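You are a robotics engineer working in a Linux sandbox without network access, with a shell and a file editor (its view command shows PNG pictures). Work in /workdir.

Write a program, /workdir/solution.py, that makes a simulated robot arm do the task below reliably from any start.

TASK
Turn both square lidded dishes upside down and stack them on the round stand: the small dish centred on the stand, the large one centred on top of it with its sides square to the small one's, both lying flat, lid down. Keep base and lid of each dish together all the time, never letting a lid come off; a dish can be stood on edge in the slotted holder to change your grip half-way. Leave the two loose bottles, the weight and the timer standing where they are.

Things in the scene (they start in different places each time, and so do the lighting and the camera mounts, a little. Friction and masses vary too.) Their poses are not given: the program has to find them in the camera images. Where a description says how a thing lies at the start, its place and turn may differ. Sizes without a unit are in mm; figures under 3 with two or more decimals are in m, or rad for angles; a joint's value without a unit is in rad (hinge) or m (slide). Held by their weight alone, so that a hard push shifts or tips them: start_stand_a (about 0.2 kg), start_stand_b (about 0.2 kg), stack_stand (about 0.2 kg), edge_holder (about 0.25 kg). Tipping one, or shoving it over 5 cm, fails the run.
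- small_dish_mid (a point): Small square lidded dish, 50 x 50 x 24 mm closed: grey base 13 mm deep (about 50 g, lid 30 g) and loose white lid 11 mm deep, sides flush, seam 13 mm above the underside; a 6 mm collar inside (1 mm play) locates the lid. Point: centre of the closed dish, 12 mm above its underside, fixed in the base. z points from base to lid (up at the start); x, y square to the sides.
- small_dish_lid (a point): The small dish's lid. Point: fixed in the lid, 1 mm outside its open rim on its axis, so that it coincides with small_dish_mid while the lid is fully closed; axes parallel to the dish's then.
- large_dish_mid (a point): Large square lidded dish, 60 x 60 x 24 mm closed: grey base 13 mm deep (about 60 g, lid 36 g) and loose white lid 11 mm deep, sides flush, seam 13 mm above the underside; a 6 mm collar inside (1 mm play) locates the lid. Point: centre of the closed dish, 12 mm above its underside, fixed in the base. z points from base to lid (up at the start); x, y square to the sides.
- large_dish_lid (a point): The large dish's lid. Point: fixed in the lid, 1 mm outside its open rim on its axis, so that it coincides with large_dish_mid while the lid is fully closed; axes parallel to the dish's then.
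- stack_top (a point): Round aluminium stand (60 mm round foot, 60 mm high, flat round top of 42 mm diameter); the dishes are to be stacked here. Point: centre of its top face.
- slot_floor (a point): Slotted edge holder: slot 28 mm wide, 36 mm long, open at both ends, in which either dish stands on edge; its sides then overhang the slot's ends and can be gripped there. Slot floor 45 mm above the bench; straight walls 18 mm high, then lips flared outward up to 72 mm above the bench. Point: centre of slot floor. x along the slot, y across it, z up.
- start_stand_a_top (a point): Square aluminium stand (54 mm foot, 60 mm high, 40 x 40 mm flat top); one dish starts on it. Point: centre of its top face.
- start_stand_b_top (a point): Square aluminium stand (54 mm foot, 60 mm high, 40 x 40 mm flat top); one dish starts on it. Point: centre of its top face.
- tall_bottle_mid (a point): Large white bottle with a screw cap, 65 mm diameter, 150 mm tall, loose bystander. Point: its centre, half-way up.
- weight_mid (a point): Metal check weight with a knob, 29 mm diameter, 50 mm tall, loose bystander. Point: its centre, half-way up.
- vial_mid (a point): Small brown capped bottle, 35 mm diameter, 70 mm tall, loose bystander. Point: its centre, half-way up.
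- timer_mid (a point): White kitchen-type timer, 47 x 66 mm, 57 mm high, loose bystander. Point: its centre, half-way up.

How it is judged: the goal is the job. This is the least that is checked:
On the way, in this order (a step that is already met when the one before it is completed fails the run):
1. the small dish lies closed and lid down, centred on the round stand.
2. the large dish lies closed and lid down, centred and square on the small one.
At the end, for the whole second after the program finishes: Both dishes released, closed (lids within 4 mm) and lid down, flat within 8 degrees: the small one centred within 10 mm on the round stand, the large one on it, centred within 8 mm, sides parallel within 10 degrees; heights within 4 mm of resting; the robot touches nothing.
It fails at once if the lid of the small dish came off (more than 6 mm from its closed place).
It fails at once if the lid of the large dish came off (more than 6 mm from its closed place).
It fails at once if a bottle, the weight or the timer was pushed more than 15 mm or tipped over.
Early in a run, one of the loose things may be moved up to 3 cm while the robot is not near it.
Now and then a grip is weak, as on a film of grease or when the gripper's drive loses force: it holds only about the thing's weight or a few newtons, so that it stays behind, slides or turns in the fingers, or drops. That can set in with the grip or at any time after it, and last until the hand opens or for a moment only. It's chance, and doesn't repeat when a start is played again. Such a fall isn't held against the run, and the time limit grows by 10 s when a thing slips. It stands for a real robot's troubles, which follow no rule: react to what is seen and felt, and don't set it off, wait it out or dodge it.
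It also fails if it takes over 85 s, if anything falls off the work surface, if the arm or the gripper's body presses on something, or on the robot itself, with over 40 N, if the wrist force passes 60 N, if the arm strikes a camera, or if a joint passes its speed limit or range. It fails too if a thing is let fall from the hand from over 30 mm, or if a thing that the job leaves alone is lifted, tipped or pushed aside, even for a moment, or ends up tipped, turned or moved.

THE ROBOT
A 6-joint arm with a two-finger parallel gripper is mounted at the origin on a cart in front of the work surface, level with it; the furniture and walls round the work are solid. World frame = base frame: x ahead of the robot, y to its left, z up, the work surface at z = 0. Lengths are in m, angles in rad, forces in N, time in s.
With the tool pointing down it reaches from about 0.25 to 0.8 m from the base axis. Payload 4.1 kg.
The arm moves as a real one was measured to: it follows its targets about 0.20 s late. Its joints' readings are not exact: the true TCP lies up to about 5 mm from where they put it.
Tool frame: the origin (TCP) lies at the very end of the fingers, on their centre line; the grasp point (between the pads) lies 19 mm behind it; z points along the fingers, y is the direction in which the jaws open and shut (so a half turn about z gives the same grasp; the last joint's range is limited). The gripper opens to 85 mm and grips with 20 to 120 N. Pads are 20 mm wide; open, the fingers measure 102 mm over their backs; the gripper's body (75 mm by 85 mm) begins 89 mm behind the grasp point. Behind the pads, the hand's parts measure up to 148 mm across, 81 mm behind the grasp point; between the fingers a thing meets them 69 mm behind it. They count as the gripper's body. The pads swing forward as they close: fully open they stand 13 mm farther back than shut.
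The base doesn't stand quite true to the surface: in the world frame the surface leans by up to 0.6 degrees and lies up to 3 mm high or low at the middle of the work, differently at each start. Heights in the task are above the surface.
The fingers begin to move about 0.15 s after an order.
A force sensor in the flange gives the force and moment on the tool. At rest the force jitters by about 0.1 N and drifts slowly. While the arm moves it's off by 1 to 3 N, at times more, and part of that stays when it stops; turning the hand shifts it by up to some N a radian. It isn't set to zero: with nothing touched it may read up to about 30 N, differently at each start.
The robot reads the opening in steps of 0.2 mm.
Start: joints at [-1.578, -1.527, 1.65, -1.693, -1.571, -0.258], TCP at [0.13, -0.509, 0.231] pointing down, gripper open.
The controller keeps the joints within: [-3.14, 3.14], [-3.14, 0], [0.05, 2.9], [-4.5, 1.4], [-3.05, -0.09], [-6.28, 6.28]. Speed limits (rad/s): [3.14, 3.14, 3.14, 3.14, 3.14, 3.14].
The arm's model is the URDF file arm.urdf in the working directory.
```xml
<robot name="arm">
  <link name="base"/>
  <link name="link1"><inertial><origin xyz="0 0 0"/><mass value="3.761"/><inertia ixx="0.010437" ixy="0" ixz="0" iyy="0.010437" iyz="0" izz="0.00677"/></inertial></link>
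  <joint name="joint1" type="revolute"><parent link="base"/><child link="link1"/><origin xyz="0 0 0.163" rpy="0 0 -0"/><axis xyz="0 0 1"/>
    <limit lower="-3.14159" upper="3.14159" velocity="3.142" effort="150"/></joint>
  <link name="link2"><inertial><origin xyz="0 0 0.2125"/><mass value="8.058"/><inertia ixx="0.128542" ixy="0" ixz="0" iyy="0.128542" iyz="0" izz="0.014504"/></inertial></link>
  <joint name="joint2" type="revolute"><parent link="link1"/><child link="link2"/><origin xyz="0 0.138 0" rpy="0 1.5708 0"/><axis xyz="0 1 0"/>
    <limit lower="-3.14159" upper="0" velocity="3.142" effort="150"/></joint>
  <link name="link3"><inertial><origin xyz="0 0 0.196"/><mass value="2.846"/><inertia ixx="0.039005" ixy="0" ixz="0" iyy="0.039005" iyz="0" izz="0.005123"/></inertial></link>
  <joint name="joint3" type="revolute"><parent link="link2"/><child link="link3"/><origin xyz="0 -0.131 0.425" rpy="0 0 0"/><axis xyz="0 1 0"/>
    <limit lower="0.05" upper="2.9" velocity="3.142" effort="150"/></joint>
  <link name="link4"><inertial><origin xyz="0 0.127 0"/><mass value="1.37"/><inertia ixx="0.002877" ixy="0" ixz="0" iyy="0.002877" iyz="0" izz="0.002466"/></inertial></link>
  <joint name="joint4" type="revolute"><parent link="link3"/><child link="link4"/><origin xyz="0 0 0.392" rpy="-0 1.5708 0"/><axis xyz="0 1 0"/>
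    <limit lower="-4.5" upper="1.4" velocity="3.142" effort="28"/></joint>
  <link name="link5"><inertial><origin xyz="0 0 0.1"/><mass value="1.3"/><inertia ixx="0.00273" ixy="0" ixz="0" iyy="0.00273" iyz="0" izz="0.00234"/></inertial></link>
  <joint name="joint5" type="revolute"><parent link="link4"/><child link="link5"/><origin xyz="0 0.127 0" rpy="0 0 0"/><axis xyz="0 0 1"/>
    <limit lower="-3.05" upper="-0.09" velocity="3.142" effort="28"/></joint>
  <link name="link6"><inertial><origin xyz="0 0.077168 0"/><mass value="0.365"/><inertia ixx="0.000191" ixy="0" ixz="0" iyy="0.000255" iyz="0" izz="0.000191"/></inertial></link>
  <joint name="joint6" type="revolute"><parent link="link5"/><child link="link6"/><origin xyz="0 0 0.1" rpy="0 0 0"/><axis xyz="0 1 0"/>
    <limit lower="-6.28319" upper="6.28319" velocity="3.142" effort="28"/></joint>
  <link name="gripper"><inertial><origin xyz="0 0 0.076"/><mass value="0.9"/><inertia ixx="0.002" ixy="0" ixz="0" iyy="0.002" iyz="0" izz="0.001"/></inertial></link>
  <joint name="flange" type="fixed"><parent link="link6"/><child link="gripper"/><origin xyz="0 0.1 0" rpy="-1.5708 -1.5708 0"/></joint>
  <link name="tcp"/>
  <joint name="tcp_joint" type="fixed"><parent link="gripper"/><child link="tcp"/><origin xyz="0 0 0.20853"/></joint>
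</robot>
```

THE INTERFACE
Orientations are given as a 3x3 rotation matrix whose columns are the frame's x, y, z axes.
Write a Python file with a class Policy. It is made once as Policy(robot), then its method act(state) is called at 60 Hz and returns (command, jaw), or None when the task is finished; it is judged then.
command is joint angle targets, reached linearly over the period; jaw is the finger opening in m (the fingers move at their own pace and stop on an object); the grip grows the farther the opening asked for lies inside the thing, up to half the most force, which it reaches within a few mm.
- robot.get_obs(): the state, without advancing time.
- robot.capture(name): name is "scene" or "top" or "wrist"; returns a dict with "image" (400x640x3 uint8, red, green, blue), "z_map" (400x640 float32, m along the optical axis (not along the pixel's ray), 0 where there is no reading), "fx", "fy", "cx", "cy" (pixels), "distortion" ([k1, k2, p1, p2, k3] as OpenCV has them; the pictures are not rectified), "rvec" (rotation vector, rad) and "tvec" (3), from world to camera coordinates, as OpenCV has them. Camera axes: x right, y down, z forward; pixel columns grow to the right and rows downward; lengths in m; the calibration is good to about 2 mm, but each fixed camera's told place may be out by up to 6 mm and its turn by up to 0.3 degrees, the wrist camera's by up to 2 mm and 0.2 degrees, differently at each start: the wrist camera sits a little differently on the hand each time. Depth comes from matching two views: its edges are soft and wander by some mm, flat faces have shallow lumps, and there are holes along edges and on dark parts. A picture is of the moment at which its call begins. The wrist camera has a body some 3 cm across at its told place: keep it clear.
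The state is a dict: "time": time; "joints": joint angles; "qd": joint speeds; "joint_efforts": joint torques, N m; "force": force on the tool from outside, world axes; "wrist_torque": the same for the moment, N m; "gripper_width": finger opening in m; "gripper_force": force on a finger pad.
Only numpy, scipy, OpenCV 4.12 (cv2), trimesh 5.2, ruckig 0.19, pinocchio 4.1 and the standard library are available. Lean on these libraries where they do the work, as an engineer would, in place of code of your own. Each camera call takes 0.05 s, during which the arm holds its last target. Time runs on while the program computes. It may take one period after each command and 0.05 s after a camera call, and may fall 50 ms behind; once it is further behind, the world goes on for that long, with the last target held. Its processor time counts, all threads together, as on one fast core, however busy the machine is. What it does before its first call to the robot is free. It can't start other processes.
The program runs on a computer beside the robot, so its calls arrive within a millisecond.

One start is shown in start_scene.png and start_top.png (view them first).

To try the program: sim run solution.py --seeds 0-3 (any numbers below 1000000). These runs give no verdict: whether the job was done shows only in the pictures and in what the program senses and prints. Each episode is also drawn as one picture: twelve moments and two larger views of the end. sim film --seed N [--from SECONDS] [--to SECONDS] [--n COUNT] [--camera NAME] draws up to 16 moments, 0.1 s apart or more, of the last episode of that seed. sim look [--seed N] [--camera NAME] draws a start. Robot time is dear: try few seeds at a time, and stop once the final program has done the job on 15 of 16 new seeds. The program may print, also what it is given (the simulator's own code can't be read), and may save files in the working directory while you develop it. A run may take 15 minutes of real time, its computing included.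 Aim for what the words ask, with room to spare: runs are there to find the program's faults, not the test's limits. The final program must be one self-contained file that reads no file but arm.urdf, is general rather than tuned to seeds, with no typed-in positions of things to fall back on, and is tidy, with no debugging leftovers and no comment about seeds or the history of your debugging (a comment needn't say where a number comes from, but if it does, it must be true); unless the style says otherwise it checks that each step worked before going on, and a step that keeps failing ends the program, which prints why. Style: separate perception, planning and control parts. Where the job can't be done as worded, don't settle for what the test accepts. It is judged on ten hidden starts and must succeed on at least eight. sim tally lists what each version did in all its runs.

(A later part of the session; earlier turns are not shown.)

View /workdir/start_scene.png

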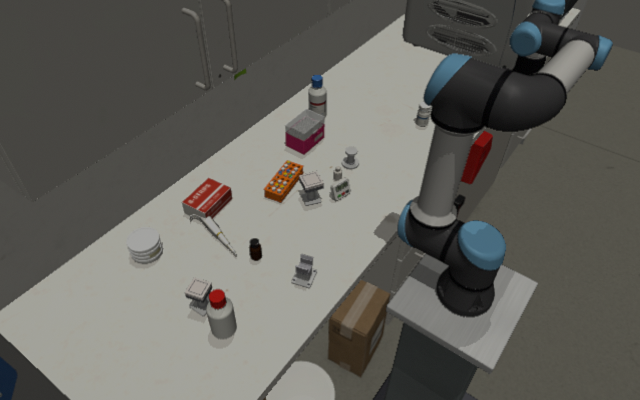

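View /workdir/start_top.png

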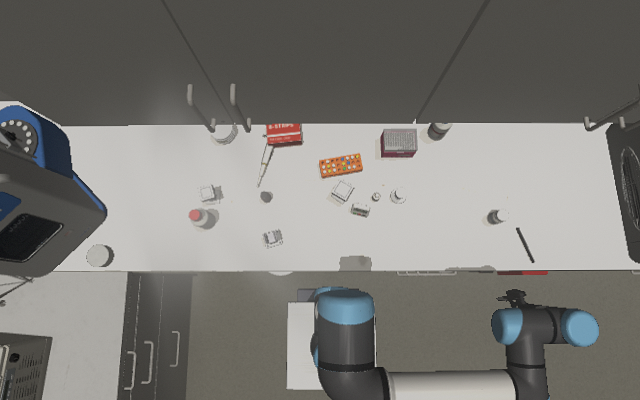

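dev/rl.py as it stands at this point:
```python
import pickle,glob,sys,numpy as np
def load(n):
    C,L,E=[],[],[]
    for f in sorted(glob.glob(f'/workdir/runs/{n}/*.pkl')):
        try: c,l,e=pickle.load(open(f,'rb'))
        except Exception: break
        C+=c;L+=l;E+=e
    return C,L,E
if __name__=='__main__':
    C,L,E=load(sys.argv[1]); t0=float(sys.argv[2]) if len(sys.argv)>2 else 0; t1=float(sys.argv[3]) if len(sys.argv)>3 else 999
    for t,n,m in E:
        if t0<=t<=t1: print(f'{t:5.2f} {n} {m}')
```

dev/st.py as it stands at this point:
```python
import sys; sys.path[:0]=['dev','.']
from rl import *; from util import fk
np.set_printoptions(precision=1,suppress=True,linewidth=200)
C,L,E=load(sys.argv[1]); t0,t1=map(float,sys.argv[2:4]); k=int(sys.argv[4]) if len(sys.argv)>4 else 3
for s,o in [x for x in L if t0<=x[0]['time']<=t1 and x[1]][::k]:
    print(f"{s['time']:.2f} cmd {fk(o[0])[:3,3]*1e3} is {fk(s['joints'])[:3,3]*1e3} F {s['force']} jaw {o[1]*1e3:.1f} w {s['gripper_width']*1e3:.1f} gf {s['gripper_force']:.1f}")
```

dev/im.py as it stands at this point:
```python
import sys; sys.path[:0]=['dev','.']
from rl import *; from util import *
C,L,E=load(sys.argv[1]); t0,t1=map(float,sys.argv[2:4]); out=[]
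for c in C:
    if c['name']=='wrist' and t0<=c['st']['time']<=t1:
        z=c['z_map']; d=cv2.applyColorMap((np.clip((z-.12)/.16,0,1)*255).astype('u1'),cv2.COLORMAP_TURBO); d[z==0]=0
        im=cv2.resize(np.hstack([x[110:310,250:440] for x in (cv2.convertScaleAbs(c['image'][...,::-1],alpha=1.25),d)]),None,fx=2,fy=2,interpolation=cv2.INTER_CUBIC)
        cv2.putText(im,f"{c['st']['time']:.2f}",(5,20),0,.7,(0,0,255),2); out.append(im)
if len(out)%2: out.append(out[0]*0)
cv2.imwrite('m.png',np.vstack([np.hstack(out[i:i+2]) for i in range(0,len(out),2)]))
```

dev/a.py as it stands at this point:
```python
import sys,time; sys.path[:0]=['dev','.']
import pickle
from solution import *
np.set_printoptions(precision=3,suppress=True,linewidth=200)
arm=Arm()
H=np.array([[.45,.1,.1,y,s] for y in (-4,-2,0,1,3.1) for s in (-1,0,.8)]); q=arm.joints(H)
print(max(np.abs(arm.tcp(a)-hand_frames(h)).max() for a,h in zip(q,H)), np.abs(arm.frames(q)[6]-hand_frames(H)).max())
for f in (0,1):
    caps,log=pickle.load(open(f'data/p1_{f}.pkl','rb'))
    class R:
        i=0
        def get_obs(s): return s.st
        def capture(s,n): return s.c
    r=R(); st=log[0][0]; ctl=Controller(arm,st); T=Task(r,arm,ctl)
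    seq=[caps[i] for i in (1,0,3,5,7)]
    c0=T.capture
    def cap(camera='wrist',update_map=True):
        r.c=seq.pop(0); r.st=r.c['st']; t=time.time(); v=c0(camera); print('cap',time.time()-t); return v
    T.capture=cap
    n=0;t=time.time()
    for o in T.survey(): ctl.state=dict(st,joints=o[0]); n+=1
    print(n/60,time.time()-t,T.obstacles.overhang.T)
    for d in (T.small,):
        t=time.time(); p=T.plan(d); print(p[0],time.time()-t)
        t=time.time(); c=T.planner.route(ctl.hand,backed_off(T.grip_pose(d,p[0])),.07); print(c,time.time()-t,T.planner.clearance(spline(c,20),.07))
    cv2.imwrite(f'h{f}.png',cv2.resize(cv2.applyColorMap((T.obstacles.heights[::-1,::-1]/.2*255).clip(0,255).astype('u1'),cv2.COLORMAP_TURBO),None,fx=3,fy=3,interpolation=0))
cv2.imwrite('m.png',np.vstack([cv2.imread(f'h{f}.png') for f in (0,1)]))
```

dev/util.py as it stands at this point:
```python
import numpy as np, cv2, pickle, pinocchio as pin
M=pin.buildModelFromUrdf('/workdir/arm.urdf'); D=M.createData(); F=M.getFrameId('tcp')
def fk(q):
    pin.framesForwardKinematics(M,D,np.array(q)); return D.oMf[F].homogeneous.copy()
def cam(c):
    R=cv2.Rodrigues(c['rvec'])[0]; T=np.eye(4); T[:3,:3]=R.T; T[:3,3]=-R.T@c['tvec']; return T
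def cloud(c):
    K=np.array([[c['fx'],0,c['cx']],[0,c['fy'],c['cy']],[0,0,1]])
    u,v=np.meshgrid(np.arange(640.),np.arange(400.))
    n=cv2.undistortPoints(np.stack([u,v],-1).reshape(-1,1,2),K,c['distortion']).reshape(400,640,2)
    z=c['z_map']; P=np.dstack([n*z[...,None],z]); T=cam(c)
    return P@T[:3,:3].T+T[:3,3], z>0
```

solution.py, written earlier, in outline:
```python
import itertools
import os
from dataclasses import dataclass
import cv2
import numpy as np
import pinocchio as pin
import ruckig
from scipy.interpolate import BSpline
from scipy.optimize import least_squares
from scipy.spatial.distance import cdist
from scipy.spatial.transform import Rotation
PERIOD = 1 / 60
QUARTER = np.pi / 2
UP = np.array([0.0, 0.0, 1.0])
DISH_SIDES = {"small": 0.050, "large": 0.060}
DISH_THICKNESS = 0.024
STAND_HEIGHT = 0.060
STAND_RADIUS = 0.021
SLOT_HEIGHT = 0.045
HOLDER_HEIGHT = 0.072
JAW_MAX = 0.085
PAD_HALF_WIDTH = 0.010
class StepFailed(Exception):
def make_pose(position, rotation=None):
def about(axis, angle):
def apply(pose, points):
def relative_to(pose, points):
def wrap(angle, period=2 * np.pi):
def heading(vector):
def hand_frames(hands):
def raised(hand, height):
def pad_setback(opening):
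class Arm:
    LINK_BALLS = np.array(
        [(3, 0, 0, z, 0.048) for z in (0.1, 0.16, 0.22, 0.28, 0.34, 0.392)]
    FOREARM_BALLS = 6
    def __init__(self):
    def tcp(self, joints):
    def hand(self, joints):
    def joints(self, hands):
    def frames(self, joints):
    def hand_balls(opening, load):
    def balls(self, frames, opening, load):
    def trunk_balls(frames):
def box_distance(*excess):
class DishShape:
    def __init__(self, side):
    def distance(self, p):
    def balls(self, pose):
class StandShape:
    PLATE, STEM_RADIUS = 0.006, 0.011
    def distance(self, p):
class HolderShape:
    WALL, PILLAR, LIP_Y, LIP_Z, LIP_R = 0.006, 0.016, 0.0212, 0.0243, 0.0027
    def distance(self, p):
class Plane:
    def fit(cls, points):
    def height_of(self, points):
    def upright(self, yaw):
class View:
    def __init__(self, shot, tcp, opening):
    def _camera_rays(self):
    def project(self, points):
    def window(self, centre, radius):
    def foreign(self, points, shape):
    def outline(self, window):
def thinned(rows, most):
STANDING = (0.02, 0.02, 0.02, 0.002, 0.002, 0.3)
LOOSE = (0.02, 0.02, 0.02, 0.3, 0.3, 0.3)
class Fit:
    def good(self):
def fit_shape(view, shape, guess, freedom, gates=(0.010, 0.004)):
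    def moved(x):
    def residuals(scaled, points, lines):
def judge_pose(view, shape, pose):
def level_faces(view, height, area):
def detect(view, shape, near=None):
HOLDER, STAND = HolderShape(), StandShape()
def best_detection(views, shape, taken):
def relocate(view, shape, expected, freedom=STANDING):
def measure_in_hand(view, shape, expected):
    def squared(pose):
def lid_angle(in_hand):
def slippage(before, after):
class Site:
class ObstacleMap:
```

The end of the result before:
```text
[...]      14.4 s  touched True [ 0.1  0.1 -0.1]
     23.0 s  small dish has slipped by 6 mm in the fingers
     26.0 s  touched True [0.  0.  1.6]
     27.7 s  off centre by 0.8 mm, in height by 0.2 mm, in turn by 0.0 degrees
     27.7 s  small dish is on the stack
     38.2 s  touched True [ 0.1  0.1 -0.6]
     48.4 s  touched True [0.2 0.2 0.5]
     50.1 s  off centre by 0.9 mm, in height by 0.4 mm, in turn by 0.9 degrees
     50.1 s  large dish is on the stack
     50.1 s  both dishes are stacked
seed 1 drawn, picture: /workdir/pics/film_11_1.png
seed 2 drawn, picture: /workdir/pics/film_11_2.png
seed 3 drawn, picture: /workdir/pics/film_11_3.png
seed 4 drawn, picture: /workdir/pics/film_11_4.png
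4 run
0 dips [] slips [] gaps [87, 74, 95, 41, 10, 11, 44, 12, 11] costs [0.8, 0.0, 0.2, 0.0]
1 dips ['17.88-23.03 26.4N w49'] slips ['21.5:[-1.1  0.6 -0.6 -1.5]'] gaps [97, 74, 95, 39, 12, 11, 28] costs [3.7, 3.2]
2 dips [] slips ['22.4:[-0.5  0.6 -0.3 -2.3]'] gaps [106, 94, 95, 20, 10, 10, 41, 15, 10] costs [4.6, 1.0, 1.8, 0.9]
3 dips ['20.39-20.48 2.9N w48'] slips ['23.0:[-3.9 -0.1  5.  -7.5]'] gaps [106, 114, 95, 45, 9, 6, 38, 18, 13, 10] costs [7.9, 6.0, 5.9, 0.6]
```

```bash
cd /workdir; python3 dev/rl.py 1 16; python3 dev/st.py 1 17.5 23.2 10; python3 dev/im.py 1 16 25;  python3 dev/rl.py 3 19 28;python3 dev/st.py 3 20.2 20.7 1; python3 dev/rl.py 2 17 25
```

View /workdir/m.png

View /workdir/pics/film_11_4.png

```text
16.23 fit_shape DishShape 0.05 p [568.5 137.3  66. ] d [-1.3 -0.1 -2.1] rot [ 0.2  0.3 -0.1] ag 1.00 seen 1.00
17.19 fit_shape DishShape 0.05 p [569.  136.5  65.9] d [ 0.4 -0.8 -0.1] rot [ 0.4 -0.3  0.5] ag 1.00 seen 1.00
17.19 measure_in_hand [  3.8   0.8 -15.5] 54.4
17.73 fit_shape DishShape 0.05 p [568.9 136.2  68.9] d [ 0.3 -0.4 -0.1] rot [-1.2 -0.7 -0.1] ag 1.00 seen 0.99
17.73 measure_in_hand [  4.1   0.6 -15.2] 55.7
18.38 route to [ 0.422 -0.274  0.106 -0.524 -0.972] zmax 0.216 gap 11 at 0 cpu 0.05
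21.52 fit_shape DishShape 0.05 p [ 433.6 -282.1  112.6] d [-0.4 -0.5  1.3] rot [ 0.9  1.2 -0.8] ag 0.76 seen 1.00
21.52 fit_shape DishShape 0.05 p [ 433.6 -282.1  112.6] d [-0.4 -0.5  1.3] rot [ 0.9  1.2 -0.8] ag 0.76 seen 1.00
21.52 fit_shape DishShape 0.05 p [ 440.1 -287.3  101.1] d [ 1.2 -2.9 -1.9] rot [ -7.6 -11.1  -0.1] ag 0.51 seen 1.00
21.52 fit_shape DishShape 0.05 p [ 434.  -282.3  115.3] d [-0.  -0.7  4. ] rot [ 8.1 10.3 -0.1] ag 0.71 seen 0.99
21.52 fit_shape DishShape 0.05 p [ 437.9 -284.5  128.2] d [ 1.6 -1.6  3. ] rot [ 7.5 13.8 -0. ] ag 0.39 seen 0.96
21.52 measure_in_hand [  3.    1.2 -15.8] 54.2
21.52 fit_shape StandShape  p [ 455.4 -291.6   55.3] d [21.3 -9.9  1.3] rot [0.1 0.5 2. ] ag 0.95 seen 1.00
21.52 route to [ 0.443 -0.283  0.105 -0.524 -0.947] zmax 0.135 gap 28 at 0 cpu 0.05
23.05 fit_shape DishShape 0.05 p [ 455.2 -292.2  113.2] d [-0.1 -0.7  0.1] rot [ 1.1 -3.4 -0.2] ag 0.74 seen 1.00
23.05 fit_shape DishShape 0.05 p [ 455.2 -292.2  113.2] d [-0.1 -0.7  0.1] rot [ 1.1 -3.4 -0.2] ag 0.74 seen 1.00
23.05 fit_shape DishShape 0.05 p [ 456.3 -291.5  112.4] d [-4.1  2.9  7.4] rot [17.4 27.   0.5] ag 0.73 seen 0.99
23.05 fit_shape DishShape 0.05 p [ 455.6 -292.   115.2] d [ 0.3 -0.5  2. ] rot [9.2 7.4 0.3] ag 0.70 seen 0.99
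23.05 fit_shape DishShape 0.05 p [ 458.8 -293.3  128.5] d [ 1.5 -0.7  1.3] rot [ 6.7  8.1 -0.7] ag 0.41 seen 0.96
23.05 measure_in_hand None
17.51 cmd [569.9 130.8  54.6] is [569.8 130.9  51.9] F [ 4.4 -0.5 -1.8] jaw 38.0 w 47.3 gf 61.6
17.68 cmd [569.9 130.8  54.6] is [569.9 130.8  53.9] F [ 4.6 -0.6 -1.1] jaw 38.0 w 47.3 gf 61.6
17.89 cmd [569.9 130.8  58. ] is [569.9 130.9  54.5] F [ 4.5 -0.3 -1.4] jaw 38.0 w 48.8 gf 27.2
18.06 cmd [569.9 130.8  75.1] is [569.8 130.8  58.3] F [ 4.3 -0.4 -2.4] jaw 38.0 w 48.8 gf 27.2
18.23 cmd [569.9 130.8  92.2] is [569.9 130.9  72.2] F [ 5.2 -0.3 -1.4] jaw 38.0 w 48.8 gf 26.6
18.55 cmd [569.9 130.8  95.6] is [570.  130.9  93.8] F [ 4.9 -0.1 -1.6] jaw 38.0 w 48.8 gf 26.4
18.72 cmd [567.9 130.6 103.9] is [569.8 130.8  95.5] F [ 4.5  0.  -2.1] jaw 38.0 w 48.8 gf 26.5
18.88 cmd [559.6 127.3 131. ] is [567.7 130.6 103.5] F [ 4.9  0.6 -3. ] jaw 38.0 w 48.8 gf 26.5
19.05 cmd [541.8 112.1 166.9] is [560.2 127.  126.7] F [ 5.   1.3 -2. ] jaw 38.0 w 48.8 gf 26.5
19.22 cmd [519.1  84.4 192.4] is [544.9 113.2 159.2] F [ 4.9  0.  -1.2] jaw 38.0 w 48.8 gf 26.5
19.38 cmd [495.7  49.3 206.5] is [523.8  87.7 185.9] F [ 5.2 -1.1 -0.6] jaw 38.0 w 48.8 gf 26.4
19.55 cmd [474.   10.8 213. ] is [500.9  54.3 202.4] F [ 6.8  1.1 -0.8] jaw 38.0 w 48.8 gf 26.5
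19.72 cmd [454.3 -29.7 215.3] is [479.   17.  210.6] F [ 4.3  0.7 -0.4] jaw 38.0 w 48.8 gf 26.5
19.88 cmd [436.8 -72.6 215.6] is [459.1 -22.7 213.9] F [ 3.4  1.3 -0.3] jaw 38.0 w 48.8 gf 26.5
20.05 cmd [ 422.1 -118.7  215.2] is [441.5 -64.8 214.8] F [ 3.4  1.3 -0.3] jaw 38.0 w 48.8 gf 26.5
20.22 cmd [ 411.2 -166.1  211.9] is [ 426.7 -109.8  214.7] F [ 3.8  1.6 -1.6] jaw 38.0 w 48.8 gf 26.5
20.38 cmd [ 405.5 -209.3  202.3] is [ 415.3 -156.2  212.1] F [ 3.5 -1.5 -1.1] jaw 38.0 w 48.8 gf 26.4
20.55 cmd [ 405.3 -242.9  183.8] is [ 408.4 -199.5  204. ] F [ 4.4 -0.7  1.4] jaw 38.0 w 48.8 gf 26.5
20.72 cmd [ 410.1 -264.3  155.4] is [ 406.7 -234.7  187.4] F [ 1.4 -1.   0.2] jaw 38.0 w 48.8 gf 26.5
20.88 cmd [ 416.9 -272.6  125. ] is [ 410.1 -258.5  161.3] F [4.1 0.1 1.5] jaw 38.0 w 48.8 gf 26.5
21.05 cmd [ 421.  -273.7  108.1] is [ 415.8 -269.8  132.4] F [ 3.3  0.1 -1.4] jaw 38.0 w 48.8 gf 26.5
21.22 cmd [ 421.6 -273.7  105.8] is [ 419.9 -272.9  113.3] F [ 4.5  0.7 -0.7] jaw 38.0 w 48.8 gf 26.5
21.38 cmd [ 421.6 -273.7  105.8] is [ 421.2 -273.5  107.1] F [ 3.9 -0.  -0. ] jaw 38.0 w 48.8 gf 26.5
21.85 cmd [ 421.6 -273.7  105.9] is [ 421.6 -273.7  105.7] F [ 4.  -0.1  0.4] jaw 38.0 w 48.8 gf 26.5
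22.02 cmd [ 421.7 -273.8  112.9] is [ 421.6 -273.7  106.2] F [ 3.8  0.3 -0.3] jaw 38.0 w 48.8 gf 26.5
22.18 cmd [ 423.7 -274.6  128.6] is [ 421.8 -273.7  112.4] F [ 3.6 -0.3 -0.8] jaw 38.0 w 48.8 gf 26.5
22.35 cmd [ 436.3 -280.2  135. ] is [ 424.  -274.8  125.3] F [2.5 1.2 0.2] jaw 38.0 w 48.8 gf 26.5
22.52 cmd [ 442.5 -282.9  122.1] is [ 433.4 -279.   131.8] F [ 3.8 -0.1  1. ] jaw 38.0 w 48.8 gf 26.4
22.68 cmd [ 443.4 -283.2  108.2] is [ 440.5 -282.   123.5] F [ 3.9 -0.6  1.4] jaw 38.0 w 48.8 gf 26.4
22.85 cmd [ 443.4 -283.3  105.5] is [ 442.8 -283.   111.6] F [ 4.3  0.1 -0.1] jaw 38.0 w 48.8 gf 26.4
23.02 cmd [ 443.4 -283.3  105.5] is [ 443.3 -283.2  106.7] F [ 4.5 -0.1  0. ] jaw 38.0 w 48.8 gf 26.4
22.99 fit_shape DishShape 0.05 p [ 541.2 -376.1  114.1] d [-5.9  1.1 -1.9] rot [ 1.3  7.4 -1.4] ag 1.00 seen 0.99
22.99 measure_in_hand [ 1.6  0.5 -9.7] 26.6
22.99 fit_shape StandShape  p [ 561.2 -384.2   59.9] d [13.8 -6.9  1.1] rot [ 1.3 -0.  -0.2] ag 0.81 seen 0.96
22.99 fit_shape StandShape  p [ 565.3 -388.3   59.8] d [-0.5  0.2  0.1] rot [ 0.  -0.5  2. ] ag 0.96 seen 1.00
22.99 route to [ 0.56  -0.387  0.109 -0.175 -0.464] zmax 0.109 gap 38 at 0 cpu 0.05
24.17 fit_shape DishShape 0.05 p [ 564.9 -388.5  116.7] d [-0.1 -0.4  0. ] rot [-0.2 -0.3 -0.8] ag 1.00 seen 1.00
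24.17 measure_in_hand [ 1.6  0.9 -9.7] 26.9
24.17 fit_shape StandShape  p [ 565.6 -388.4   59.8] d [ 0.3 -0.1  0. ] rot [-0.  -0.1 -0. ] ag 0.98 seen 0.88
25.53 fit_shape DishShape 0.05 p [ 565.6 -388.4   75.5] d [-0.  0. -0.] rot [ 0.5  0.4 -1.1] ag 1.00 seen 0.99
25.53 measure_in_hand [ 1.6  0.9 -9.7] 26.5
27.70 fit_shape DishShape 0.05 p [ 566.1 -387.7   72. ] d [ 0.5  0.7 -1.4] rot [ 0.8  0.3 -1.3] ag 1.00 seen 1.00
27.70 plan Transfer(cost=np.float64(5.917468269294075), pick_yaw=np.float64(-0.4302134149199064), slant=np.float64(0.6108652381980153), offset=array([-0.00741891, -0.        , -0.01497083]), place_yaw=np.float64(-0.7299673135676625))
27.70 route to [ 0.416 -0.196  0.128 -0.43   0.611] zmax 0.133 gap 18 at 5 cpu 0.08
20.21 cmd [412.8 127.9 175.2] is [435.5 169.8 161.2] F [-9.5  0.2 -2.9] jaw 38.0 w 47.0 gf 61.5
20.23 cmd [411.4 124.1 176. ] is [433.6 166.3 162.7] F [-8.6  0.3 -3.8] jaw 38.0 w 47.0 gf 61.5
20.24 cmd [410.  120.2 176.7] is [431.7 162.8 164. ] F [-10.    0.4  -2.8] jaw 38.0 w 47.0 gf 61.5
20.26 cmd [408.7 116.4 177.3] is [429.9 159.3 165.3] F [-9.8  0.2 -3.7] jaw 38.0 w 47.0 gf 61.5
20.27 cmd [407.5 112.6 177.9] is [428.1 155.7 166.5] F [-10.3  -0.7  -2.5] jaw 38.0 w 47.0 gf 61.5
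20.29 cmd [406.3 108.7 178.5] is [426.3 152.  167.7] F [-10.   -1.2  -2.6] jaw 38.0 w 47.0 gf 61.5
20.31 cmd [405.1 104.9 179.1] is [424.6 148.4 168.8] F [-10.   -0.8  -2.9] jaw 38.0 w 47.0 gf 61.7
20.32 cmd [404.  101.1 179.6] is [422.9 144.6 169.9] F [-9.8 -1.7 -3.8] jaw 38.0 w 47.0 gf 61.7
20.34 cmd [402.9  97.3 180. ] is [421.3 140.9 170.8] F [-11.5  -1.3  -2.4] jaw 38.0 w 47.0 gf 61.7
20.36 cmd [401.8  93.5 180.5] is [419.7 137.2 171.8] F [-10.4  -1.4  -2.6] jaw 38.0 w 47.0 gf 61.7
20.38 cmd [400.8  89.7 180.9] is [418.1 133.4 172.6] F [-9.5 -1.5 -3.8] jaw 38.0 w 47.3 gf 55.1
20.39 cmd [399.8  85.9 181.3] is [416.6 129.7 173.5] F [-9.1 -0.9 -3.4] jaw 38.0 w 49.2 gf 18.1
20.41 cmd [398.9  82.1 181.7] is [415.1 125.9 174.2] F [-9.1 -1.2 -3.2] jaw 38.0 w 49.5 gf 12.5
20.43 cmd [398.   78.3 182.1] is [413.7 122.1 175. ] F [-9.2 -2.1 -4.1] jaw 38.0 w 49.5 gf 10.2
20.44 cmd [397.1  74.5 182.4] is [412.4 118.4 175.7] F [-9.1 -1.  -3.4] jaw 38.0 w 49.7 gf 3.1
20.46 cmd [396.3  70.7 182.7] is [411.  114.6 176.3] F [-10.8  -0.9  -1.9] jaw 38.0 w 49.7 gf 2.9
20.48 cmd [395.4  66.9 183. ] is [409.7 110.8 177. ] F [-12.    0.6  -5.1] jaw 38.0 w 48.0 gf 30.4
20.49 cmd [394.6  63.1 183.3] is [408.4 107.1 177.5] F [-11.   -2.5  -2.7] jaw 38.0 w 46.3 gf 69.0
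20.51 cmd [393.9  59.3 183.6] is [407.2 103.3 178. ] F [-10.4  -1.1  -3.1] jaw 38.0 w 46.3 gf 68.8
20.52 cmd [393.2  55.5 183.8] is [406.   99.5 178.5] F [-10.   -1.4  -3.4] jaw 38.0 w 46.3 gf 68.8
20.54 cmd [392.5  51.7 184. ] is [404.9  95.7 179. ] F [-10.2  -1.9  -4.1] jaw 38.0 w 46.3 gf 68.8
20.56 cmd [391.8  47.9 184.3] is [403.8  92.  179.5] F [-10.1  -1.5  -4.3] jaw 38.0 w 46.3 gf 68.8
20.57 cmd [391.1  44.  184.5] is [402.8  88.2 180. ] F [-9.8 -2.3 -3.8] jaw 38.0 w 46.3 gf 68.8
20.59 cmd [390.5  40.2 184.6] is [401.7  84.5 180.3] F [-9.8 -2.2 -3.6] jaw 38.0 w 46.3 gf 68.8
20.61 cmd [389.9  36.3 184.8] is [400.7  80.7 180.7] F [-10.4  -1.1  -3.2] jaw 38.0 w 46.3 gf 68.8
20.62 cmd [389.3  32.3 185. ] is [399.8  77.  181. ] F [-10.1  -1.2  -3.4] jaw 38.0 w 46.3 gf 68.8
20.64 cmd [388.8  28.4 185.1] is [398.9  73.2 181.4] F [-10.7  -0.6  -3. ] jaw 38.0 w 46.3 gf 68.8
20.66 cmd [388.3  24.4 185.3] is [398.   69.4 181.7] F [-10.8  -0.2  -2.9] jaw 38.0 w 46.3 gf 68.8
20.68 cmd [387.8  20.4 185.4] is [397.1  65.7 182. ] F [-10.8  -1.6  -3. ] jaw 38.0 w 46.3 gf 68.8
20.69 cmd [387.3  16.4 185.5] is [396.2  61.9 182.2] F [-10.   -1.5  -3.5] jaw 38.0 w 46.3 gf 68.8
17.58 fit_shape DishShape 0.05 p [461.2 228.   66.4] d [-0.6 -2.2 -4.4] rot [ 0.1  0.4 -0.3] ag 1.00 seen 1.00
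18.63 fit_shape DishShape 0.05 p [461.7 227.4  66.4] d [ 0.5 -0.6 -0. ] rot [ 0.5  0.2 -0.5] ag 1.00 seen 1.00
18.63 measure_in_hand [  3.7   1.1 -15.6] 54.7
19.18 fit_shape DishShape 0.05 p [461.6 227.3  69.4] d [ 0.2 -0.1 -0.1] rot [-1.  -1.   0.1] ag 1.00 seen 1.00
19.18 measure_in_hand [  3.8   1.  -15.5] 56.1
19.83 route to [ 0.546 -0.032  0.106 -1.222 -0.979] zmax 0.156 gap 10 at 0 cpu 0.05
22.42 fit_shape DishShape 0.05 p [548.7 -46.1 112.1] d [-0.6 -0.3  0.6] rot [ 2.1  1.  -0.2] ag 1.00 seen 1.00
22.42 measure_in_hand [  3.3   1.6 -15.8] 53.8
22.42 fit_shape StandShape  p [552.4 -47.1  59.2] d [ 2.8 -1.2  5.1] rot [-0.3 -0.2 -1.7] ag 0.97 seen 1.00
23.75 fit_shape DishShape 0.05 p [552.9 -46.9  75. ] d [0.5 0.2 0.1] rot [ 0.2  0.4 -0.3] ag 1.00 seen 1.00
23.75 measure_in_hand [  3.3   1.1 -15.9] 53.5
```

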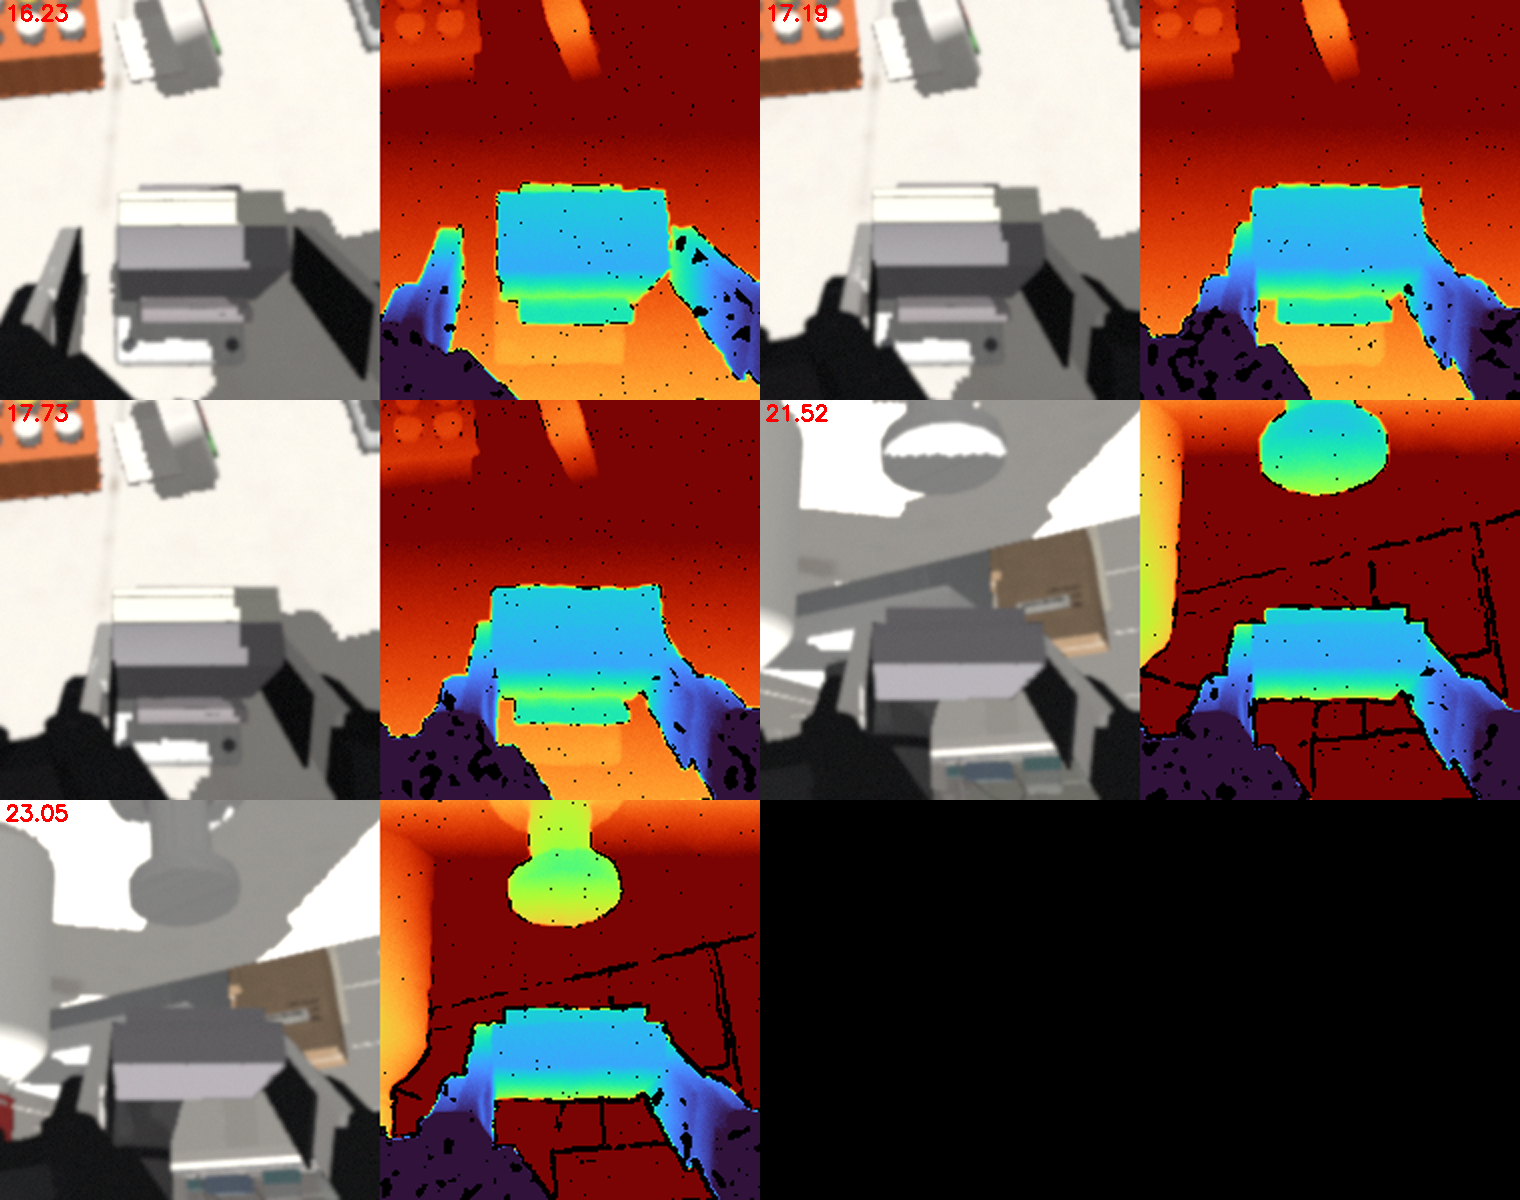

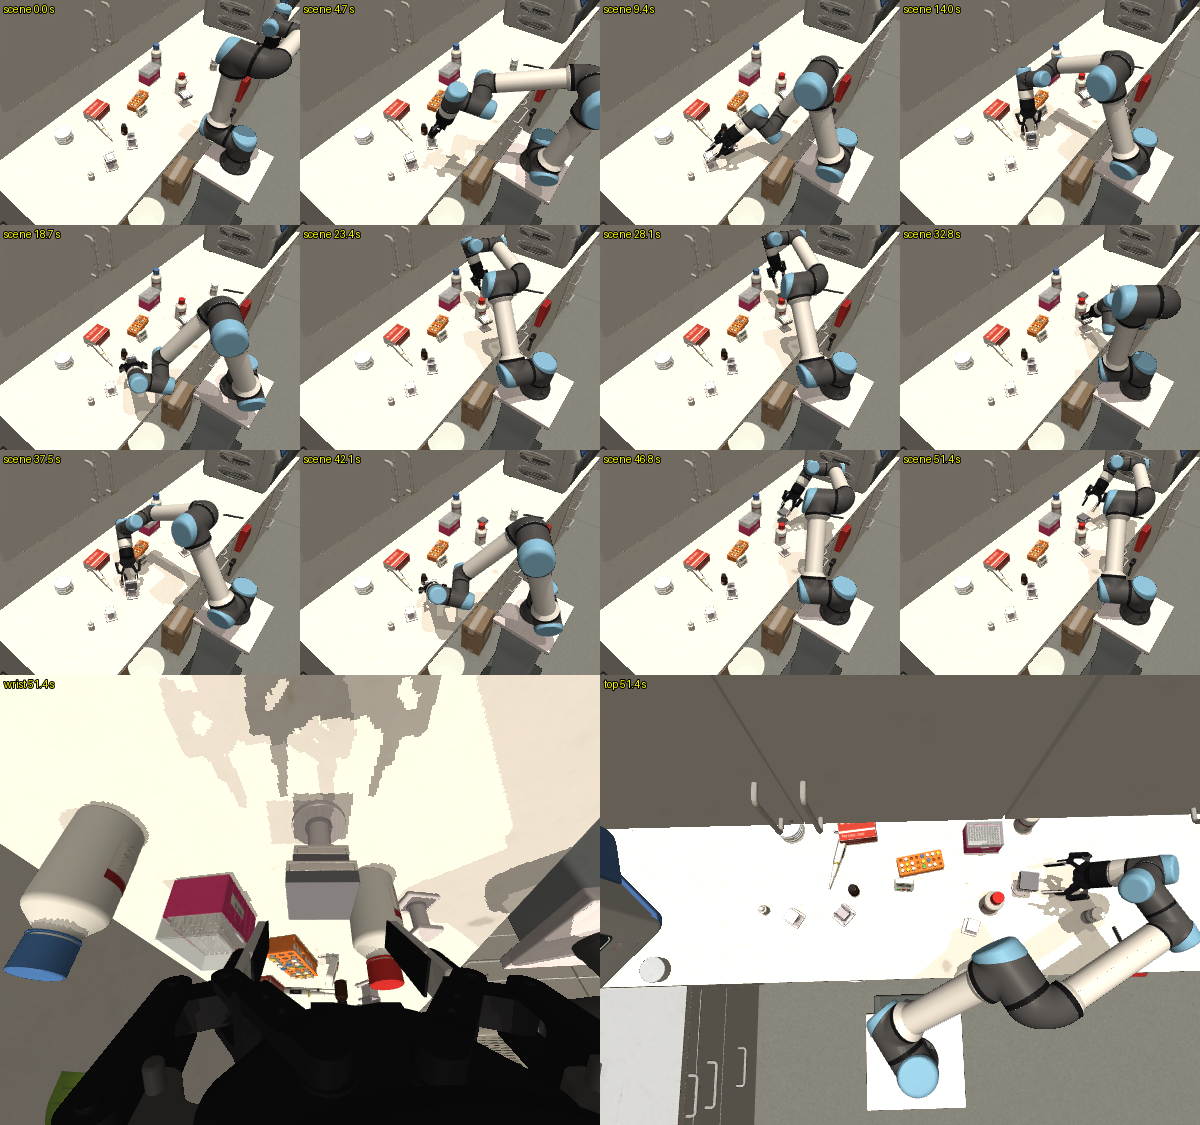

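```bash
cd /workdir; sim film --seed 3 --from 17.8 --to 21.6 --n 16 --camera wrist;  python3 dev/st.py 1 17.72 18.0 1
```

```text
picture: /workdir/pics/part_0_3.png
17.73 cmd [569.9 130.8  54.6] is [569.9 130.8  54.1] F [ 4.8 -0.3 -1.2] jaw 38.0 w 47.3 gf 61.6
17.79 cmd [569.9 130.8  54.7] is [569.9 130.8  54.3] F [ 4.6  0.  -1.1] jaw 38.0 w 47.3 gf 61.8
17.81 cmd [569.9 130.8  54.8] is [569.9 130.9  54.3] F [ 4.5 -0.2 -1.4] jaw 38.0 w 47.3 gf 61.6
17.82 cmd [569.9 130.8  55.1] is [569.9 130.9  54.4] F [ 4.5 -0.  -1.7] jaw 38.0 w 47.3 gf 61.6
17.84 cmd [569.9 130.8  55.6] is [569.9 130.9  54.4] F [ 4.6 -0.1 -1.4] jaw 38.0 w 47.3 gf 61.6
17.86 cmd [569.9 130.8  56.2] is [569.9 130.8  54.4] F [ 4.5 -0.4 -1.5] jaw 38.0 w 47.8 gf 54.4
17.88 cmd [569.9 130.8  57. ] is [569.9 130.8  54.4] F [ 4.6  0.  -1.2] jaw 38.0 w 48.8 gf 27.4
17.89 cmd [569.9 130.8  58. ] is [569.9 130.9  54.5] F [ 4.5 -0.3 -1.4] jaw 38.0 w 48.8 gf 27.2
17.91 cmd [569.9 130.8  59.2] is [569.8 130.8  54.5] F [ 4.2 -0.2 -1.8] jaw 38.0 w 48.8 gf 27.2
17.93 cmd [569.9 130.8  60.5] is [569.8 130.8  54.6] F [ 4.8  0.  -1.6] jaw 38.0 w 48.8 gf 27.2
17.94 cmd [569.9 130.8  61.9] is [569.8 130.8  54.8] F [ 4.6 -0.1 -1.7] jaw 38.0 w 48.8 gf 27.2
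17.96 cmd [569.9 130.8  63.6] is [569.8 130.8  55. ] F [ 4.4 -0.3 -1.6] jaw 38.0 w 48.8 gf 27.2
17.98 cmd [569.9 130.8  65.4] is [569.8 130.8  55.3] F [ 4.7 -0.1 -1.8] jaw 38.0 w 48.8 gf 27.2
17.99 cmd [569.9 130.8  67.3] is [569.8 130.8  55.7] F [ 4.8 -0.1 -2. ] jaw 38.0 w 48.8 gf 27.2
```

View /workdir/pics/part_0_3.png

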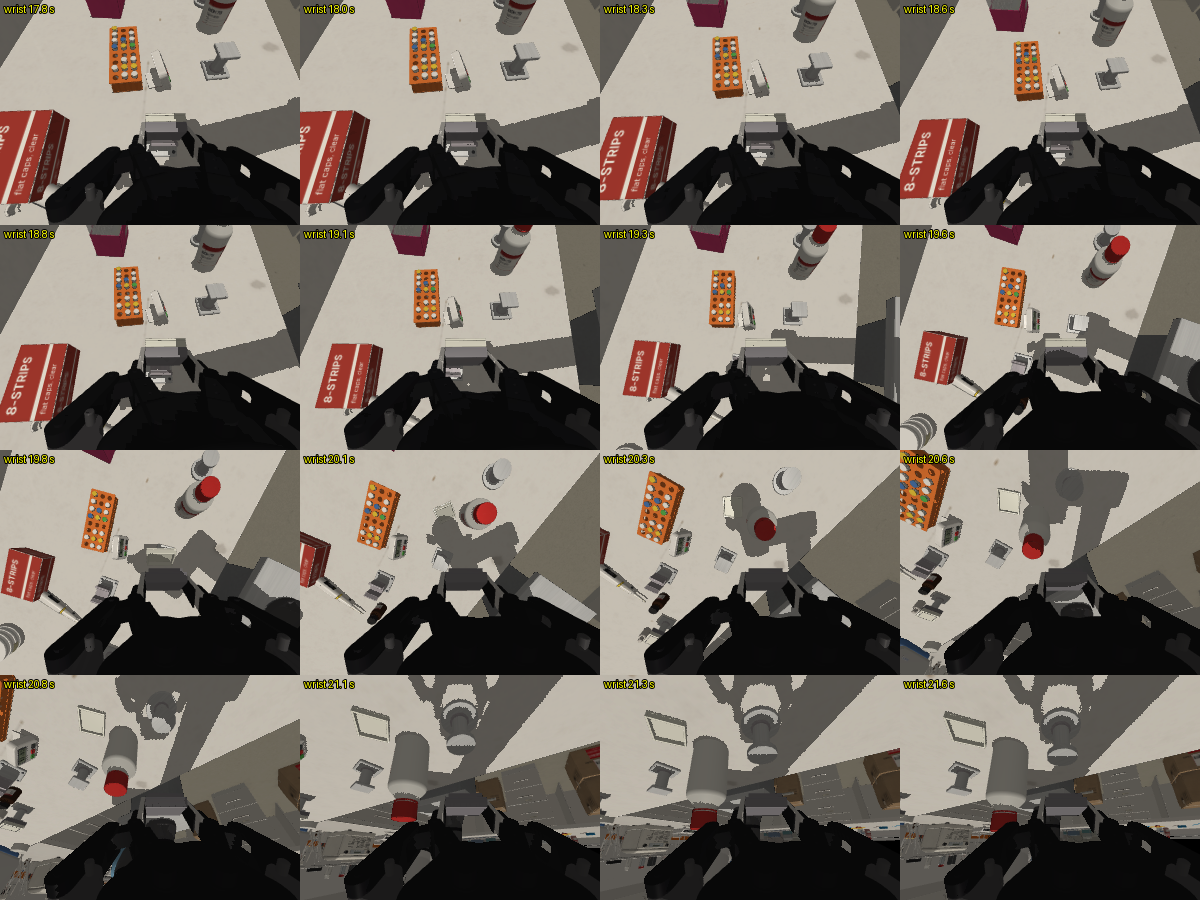

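```bash
cd /workdir; cat > dev/ease.py <<'E'

def _ease(self, travel):
    c=self; side=c.jaw+.012
    for j in np.linspace(side-.005, side+.0002, 14):
        c.jaw=j; yield from c.wait(.2); _TASK[0].robot.capture('wrist')
    return False
_TASK=[None]; _i0=Task.__init__
def _init(s,*a): _i0(s,*a); _TASK[0]=s
Task.__init__=_init
_pd=Task.put_down
def _put(s,dish,dest):
    t=Controller.touch_down
    if dest(dish).site is s.stack: Controller.touch_down=_ease
    yield from _pd(s,dish,dest)
    Controller.touch_down=t
    if dish.site is s.stack: raise StepFailed('test end')
Task.put_down=_put
E
cat dev_run.py dev/ease.py > dev_ease.py; sim run dev_ease.py --seeds 2; cat > dev/a.py <<'E'
import sys; sys.path[:0]=['dev','.']
from rl import *; import cv2
C,L,E=load(4); C=[c for c in C if c['name']=='wrist'][-16:-1]; out=[]
for c in C:
    im=cv2.resize(cv2.convertScaleAbs(c['image'][165:275,290:410,::-1],alpha=1.5),None,fx=2.6,fy=2.6,interpolation=cv2.INTER_CUBIC)
    cv2.putText(im,f"{c['st']['gripper_force']:.1f}N {c['st']['gripper_width']*1e3:.1f}",(5,20),0,.7,(0,0,255),2); out.append(im)
cv2.imwrite('m.png',np.vstack([np.hstack(out[i:i+5]) for i in range(0,15,5)]))
E
python3 dev/a.py
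```

View /workdir/m.png

```text
seed 2: ran (30.2 s, 0.52 s of it while the program computed)
  peaks (forces smoothed over 0.04 s; joint_speed as a share of its limit): {'wrist_N': 10.29, 'joint_speed': 0.53}
  printed:
    log 4
      4.3 s  found everything
     15.4 s  touched True [-0.   0.2 -0.6]
     27.3 s  touched False [-0.1 -0.   2.6]
     28.9 s  giving up: test end
seed 2 drawn, picture: /workdir/pics/film_12_2.png
1 run
```

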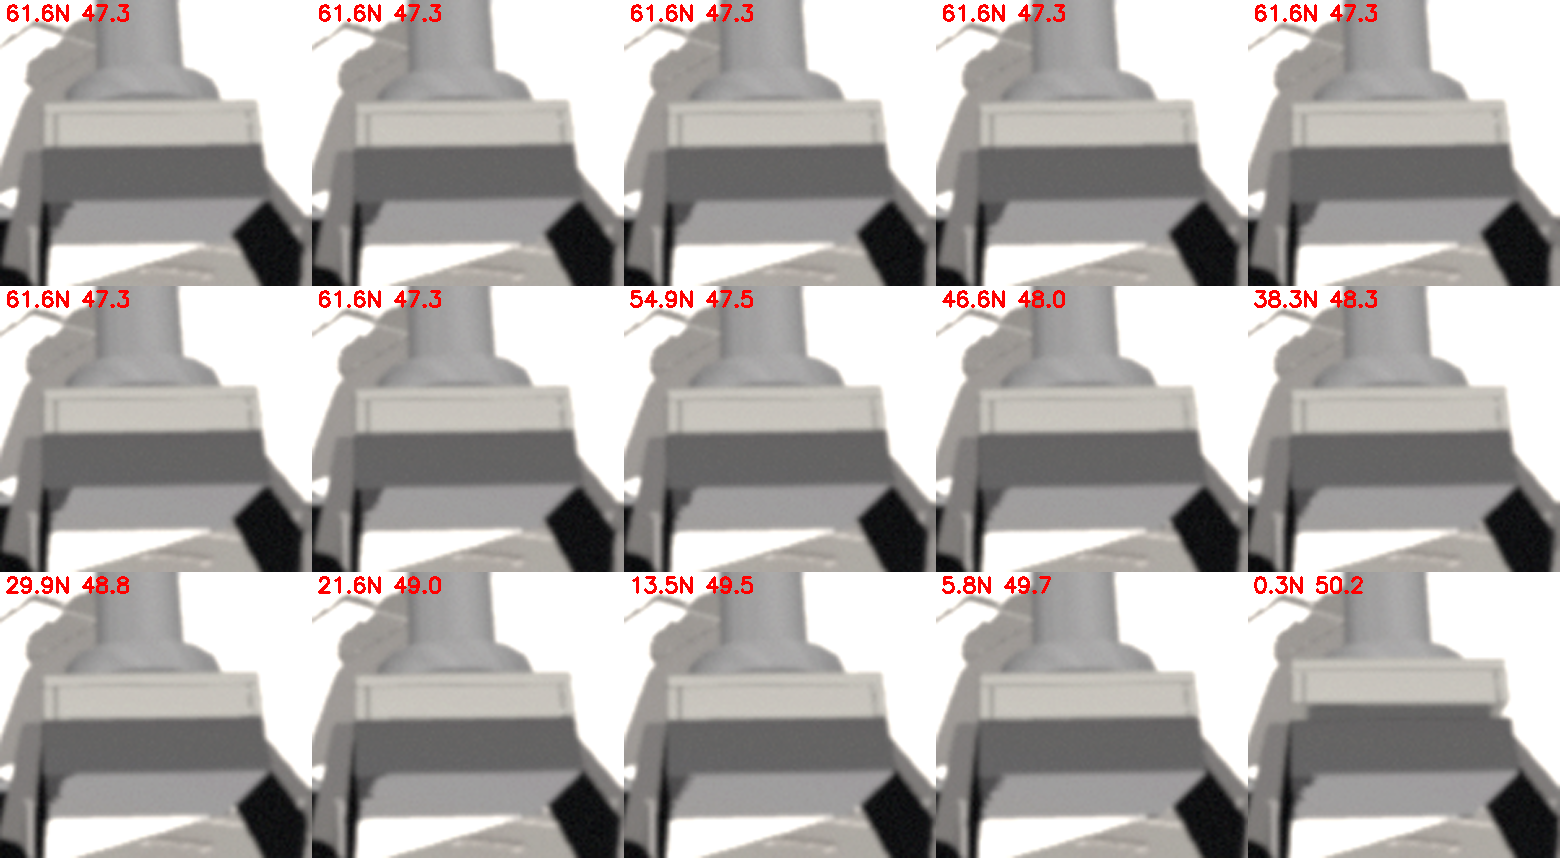

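```bash
cd /workdir; cat > dev/a.py <<'E'
import sys; sys.path[:0]=['dev','.']
from rl import *; from util import fk
from solution import *
for n in (4,0):
  C,L,E=load(n)
  for c in C:
    if c['name']!='wrist': continue
    w=c['st']['gripper_width']; v=View(c,fk(c['st']['joints']),w)
    X=relative_to(v.tcp,v.points[v.solid&(v.depth<.2)])
    a=X[(abs(X[:,0]-.002)<.004)&(abs(X[:,1]-w/2-.002)<.004)&(X[:,2]>-.062)&(X[:,2]<-.02)]
    r=[np.median(a[abs(a[:,2]-z)<.003,1]-w/2)*1e3 if (abs(a[:,2]-z)<.003).sum()>3 else np.nan for z in (-.058,-.052,-.046,-.04,-.034,-.028)]
    print(round(c['st']['time'],1),round(w*1e3,1),round(c['st']['gripper_force']),np.round(r,2))
E
python3 dev/a.py
```

```text
1.6 85.0 0 [0.67 0.79 0.98 0.88 0.69 0.74]
3.0 85.0 0 [0.67 0.88 0.99 0.88 0.63 0.87]
4.3 85.0 0 [0.74 0.96 0.99 0.94 0.9  0.93]
7.1 72.0 0 [0.97 0.97 0.7  0.74 0.78 0.41]
9.0 47.0 61 [0.68 0.48 0.42 0.49 1.06 1.16]
9.6 47.0 62 [0.63 0.48 0.56 0.74 1.   0.91]
13.1 47.0 62 [0.77 0.48 0.47 0.45  nan 1.09]
14.5 47.0 62 [0.66 0.67 0.59 0.59 0.74 1.02]
17.6 72.0 0 [0.99 0.56 0.32 0.59 0.48 0.14]
18.7 47.3 61 [0.73 0.56 0.59 0.4  0.17 0.33]
19.2 47.3 62 [1.   0.58 0.45 0.27 0.44  nan]
22.5 47.3 62 [ 0.81  0.5   0.34  0.51  0.28 -0.21]
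23.8 47.3 62 [ 0.78  0.65  0.62  0.38 -0.16  0.09]
24.1 47.3 62 [ 0.83  0.57  0.52  0.33  0.31 -0.14]
24.3 47.3 62 [ 0.53  0.53  0.51  0.64  0.44 -0.33]
24.6 47.3 62 [ 0.89  0.7   0.65  0.57  0.55 -0.47]
24.8 47.3 62 [0.51 0.58 0.42 0.41 0.28 0.37]
25.1 47.3 62 [ 0.92  0.64  0.48  0.15  0.2  -1.  ]
25.3 47.3 62 [ 0.77  0.53  0.4   0.49  0.25 -0.73]
25.6 47.5 55 [ 0.78  0.64  0.62  0.63  0.24 -0.93]
25.8 48.0 47 [ 0.74  0.23  0.43  0.33 -1.35 -0.58]
26.1 48.3 38 [ 0.91  0.69  0.44  0.53 -0.15   nan]
26.3 48.8 30 [ 0.72  0.79  0.67  0.45 -0.35 -0.02]
26.6 49.0 22 [ 0.87  0.65  0.61  0.63 -0.79 -1.37]
26.8 49.5 13 [ 0.72  0.72  0.63  0.47 -0.17 -0.84]
27.1 49.7 6 [ 0.84  0.64  0.56  0.54 -0.38   nan]
27.3 50.2 0 [0.93 0.75 0.68 0.34 0.1   nan]
28.9 72.0 0 [0.91 0.68 0.84 0.76 0.76 0.22]
1.6 85.0 0 [-0.56 -0.58 -0.71 -0.77 -0.85 -0.95]
3.0 85.0 0 [-0.62 -0.55 -0.78 -0.75 -0.86 -0.83]
4.4 85.0 0 [-0.49 -0.53 -0.63 -0.6  -0.82 -0.84]
7.1 72.0 0 [-0.59 -0.58 -0.78 -0.8  -1.18 -0.95]
9.0 47.0 60 [-0.91 -1.08 -1.08 -0.77 -0.78 -0.72]
9.5 46.8 62 [-0.84 -0.93 -0.9  -0.61 -0.61 -0.45]
12.6 46.8 62 [-0.96 -1.04 -1.   -0.78 -0.71 -0.61]
14.0 46.8 62 [-0.81 -1.02 -1.04 -0.56 -0.33 -0.5 ]
17.1 72.0 0 [-0.61 -0.76 -0.91 -0.91 -1.06 -0.79]
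18.1 47.0 60 [-0.8  -0.88 -1.13 -0.62 -0.78 -1.24]
18.7 47.0 61 [-0.88 -1.03 -1.16 -0.49 -0.61 -0.7 ]
21.6 47.0 61 [-1.05 -1.16 -1.25 -0.66 -0.73 -1.11]
22.9 47.0 61 [-1.01 -1.08 -1.01 -0.49 -0.58 -1.01]
25.2 72.0 0 [-0.64 -0.73 -0.85 -0.69 -1.01 -0.82]
27.9 82.1 0 [-0.35 -0.33 -0.49 -0.66 -0.89 -0.86]
29.7 56.8 63 [-0.99 -1.25 -1.14 -1.09 -0.95 -0.71]
30.3 56.8 64 [-0.81 -1.03 -1.07 -1.13 -1.09 -0.99]
34.4 56.8 64 [-0.93 -0.97 -0.99 -1.15 -1.18 -0.83]
35.7 56.8 64 [-0.92 -1.07 -1.04 -1.06 -1.12 -0.78]
38.9 82.1 0 [-0.56 -0.67 -0.52 -0.69 -1.17 -1.05]
39.9 57.1 62 [-0.87 -0.92 -0.93 -1.16 -1.41 -1.63]
40.4 56.8 64 [-0.89 -0.88 -0.9  -1.03 -1.29 -1.14]
43.2 56.8 64 [-1.06 -1.18 -1.01 -1.03 -1.15 -1.52]
44.6 56.8 64 [-0.99 -1.03 -1.16 -1.22 -1.29 -1.69]
46.9 82.1 0 [-0.51 -0.63 -0.83 -0.76 -1.02 -1.15]
```

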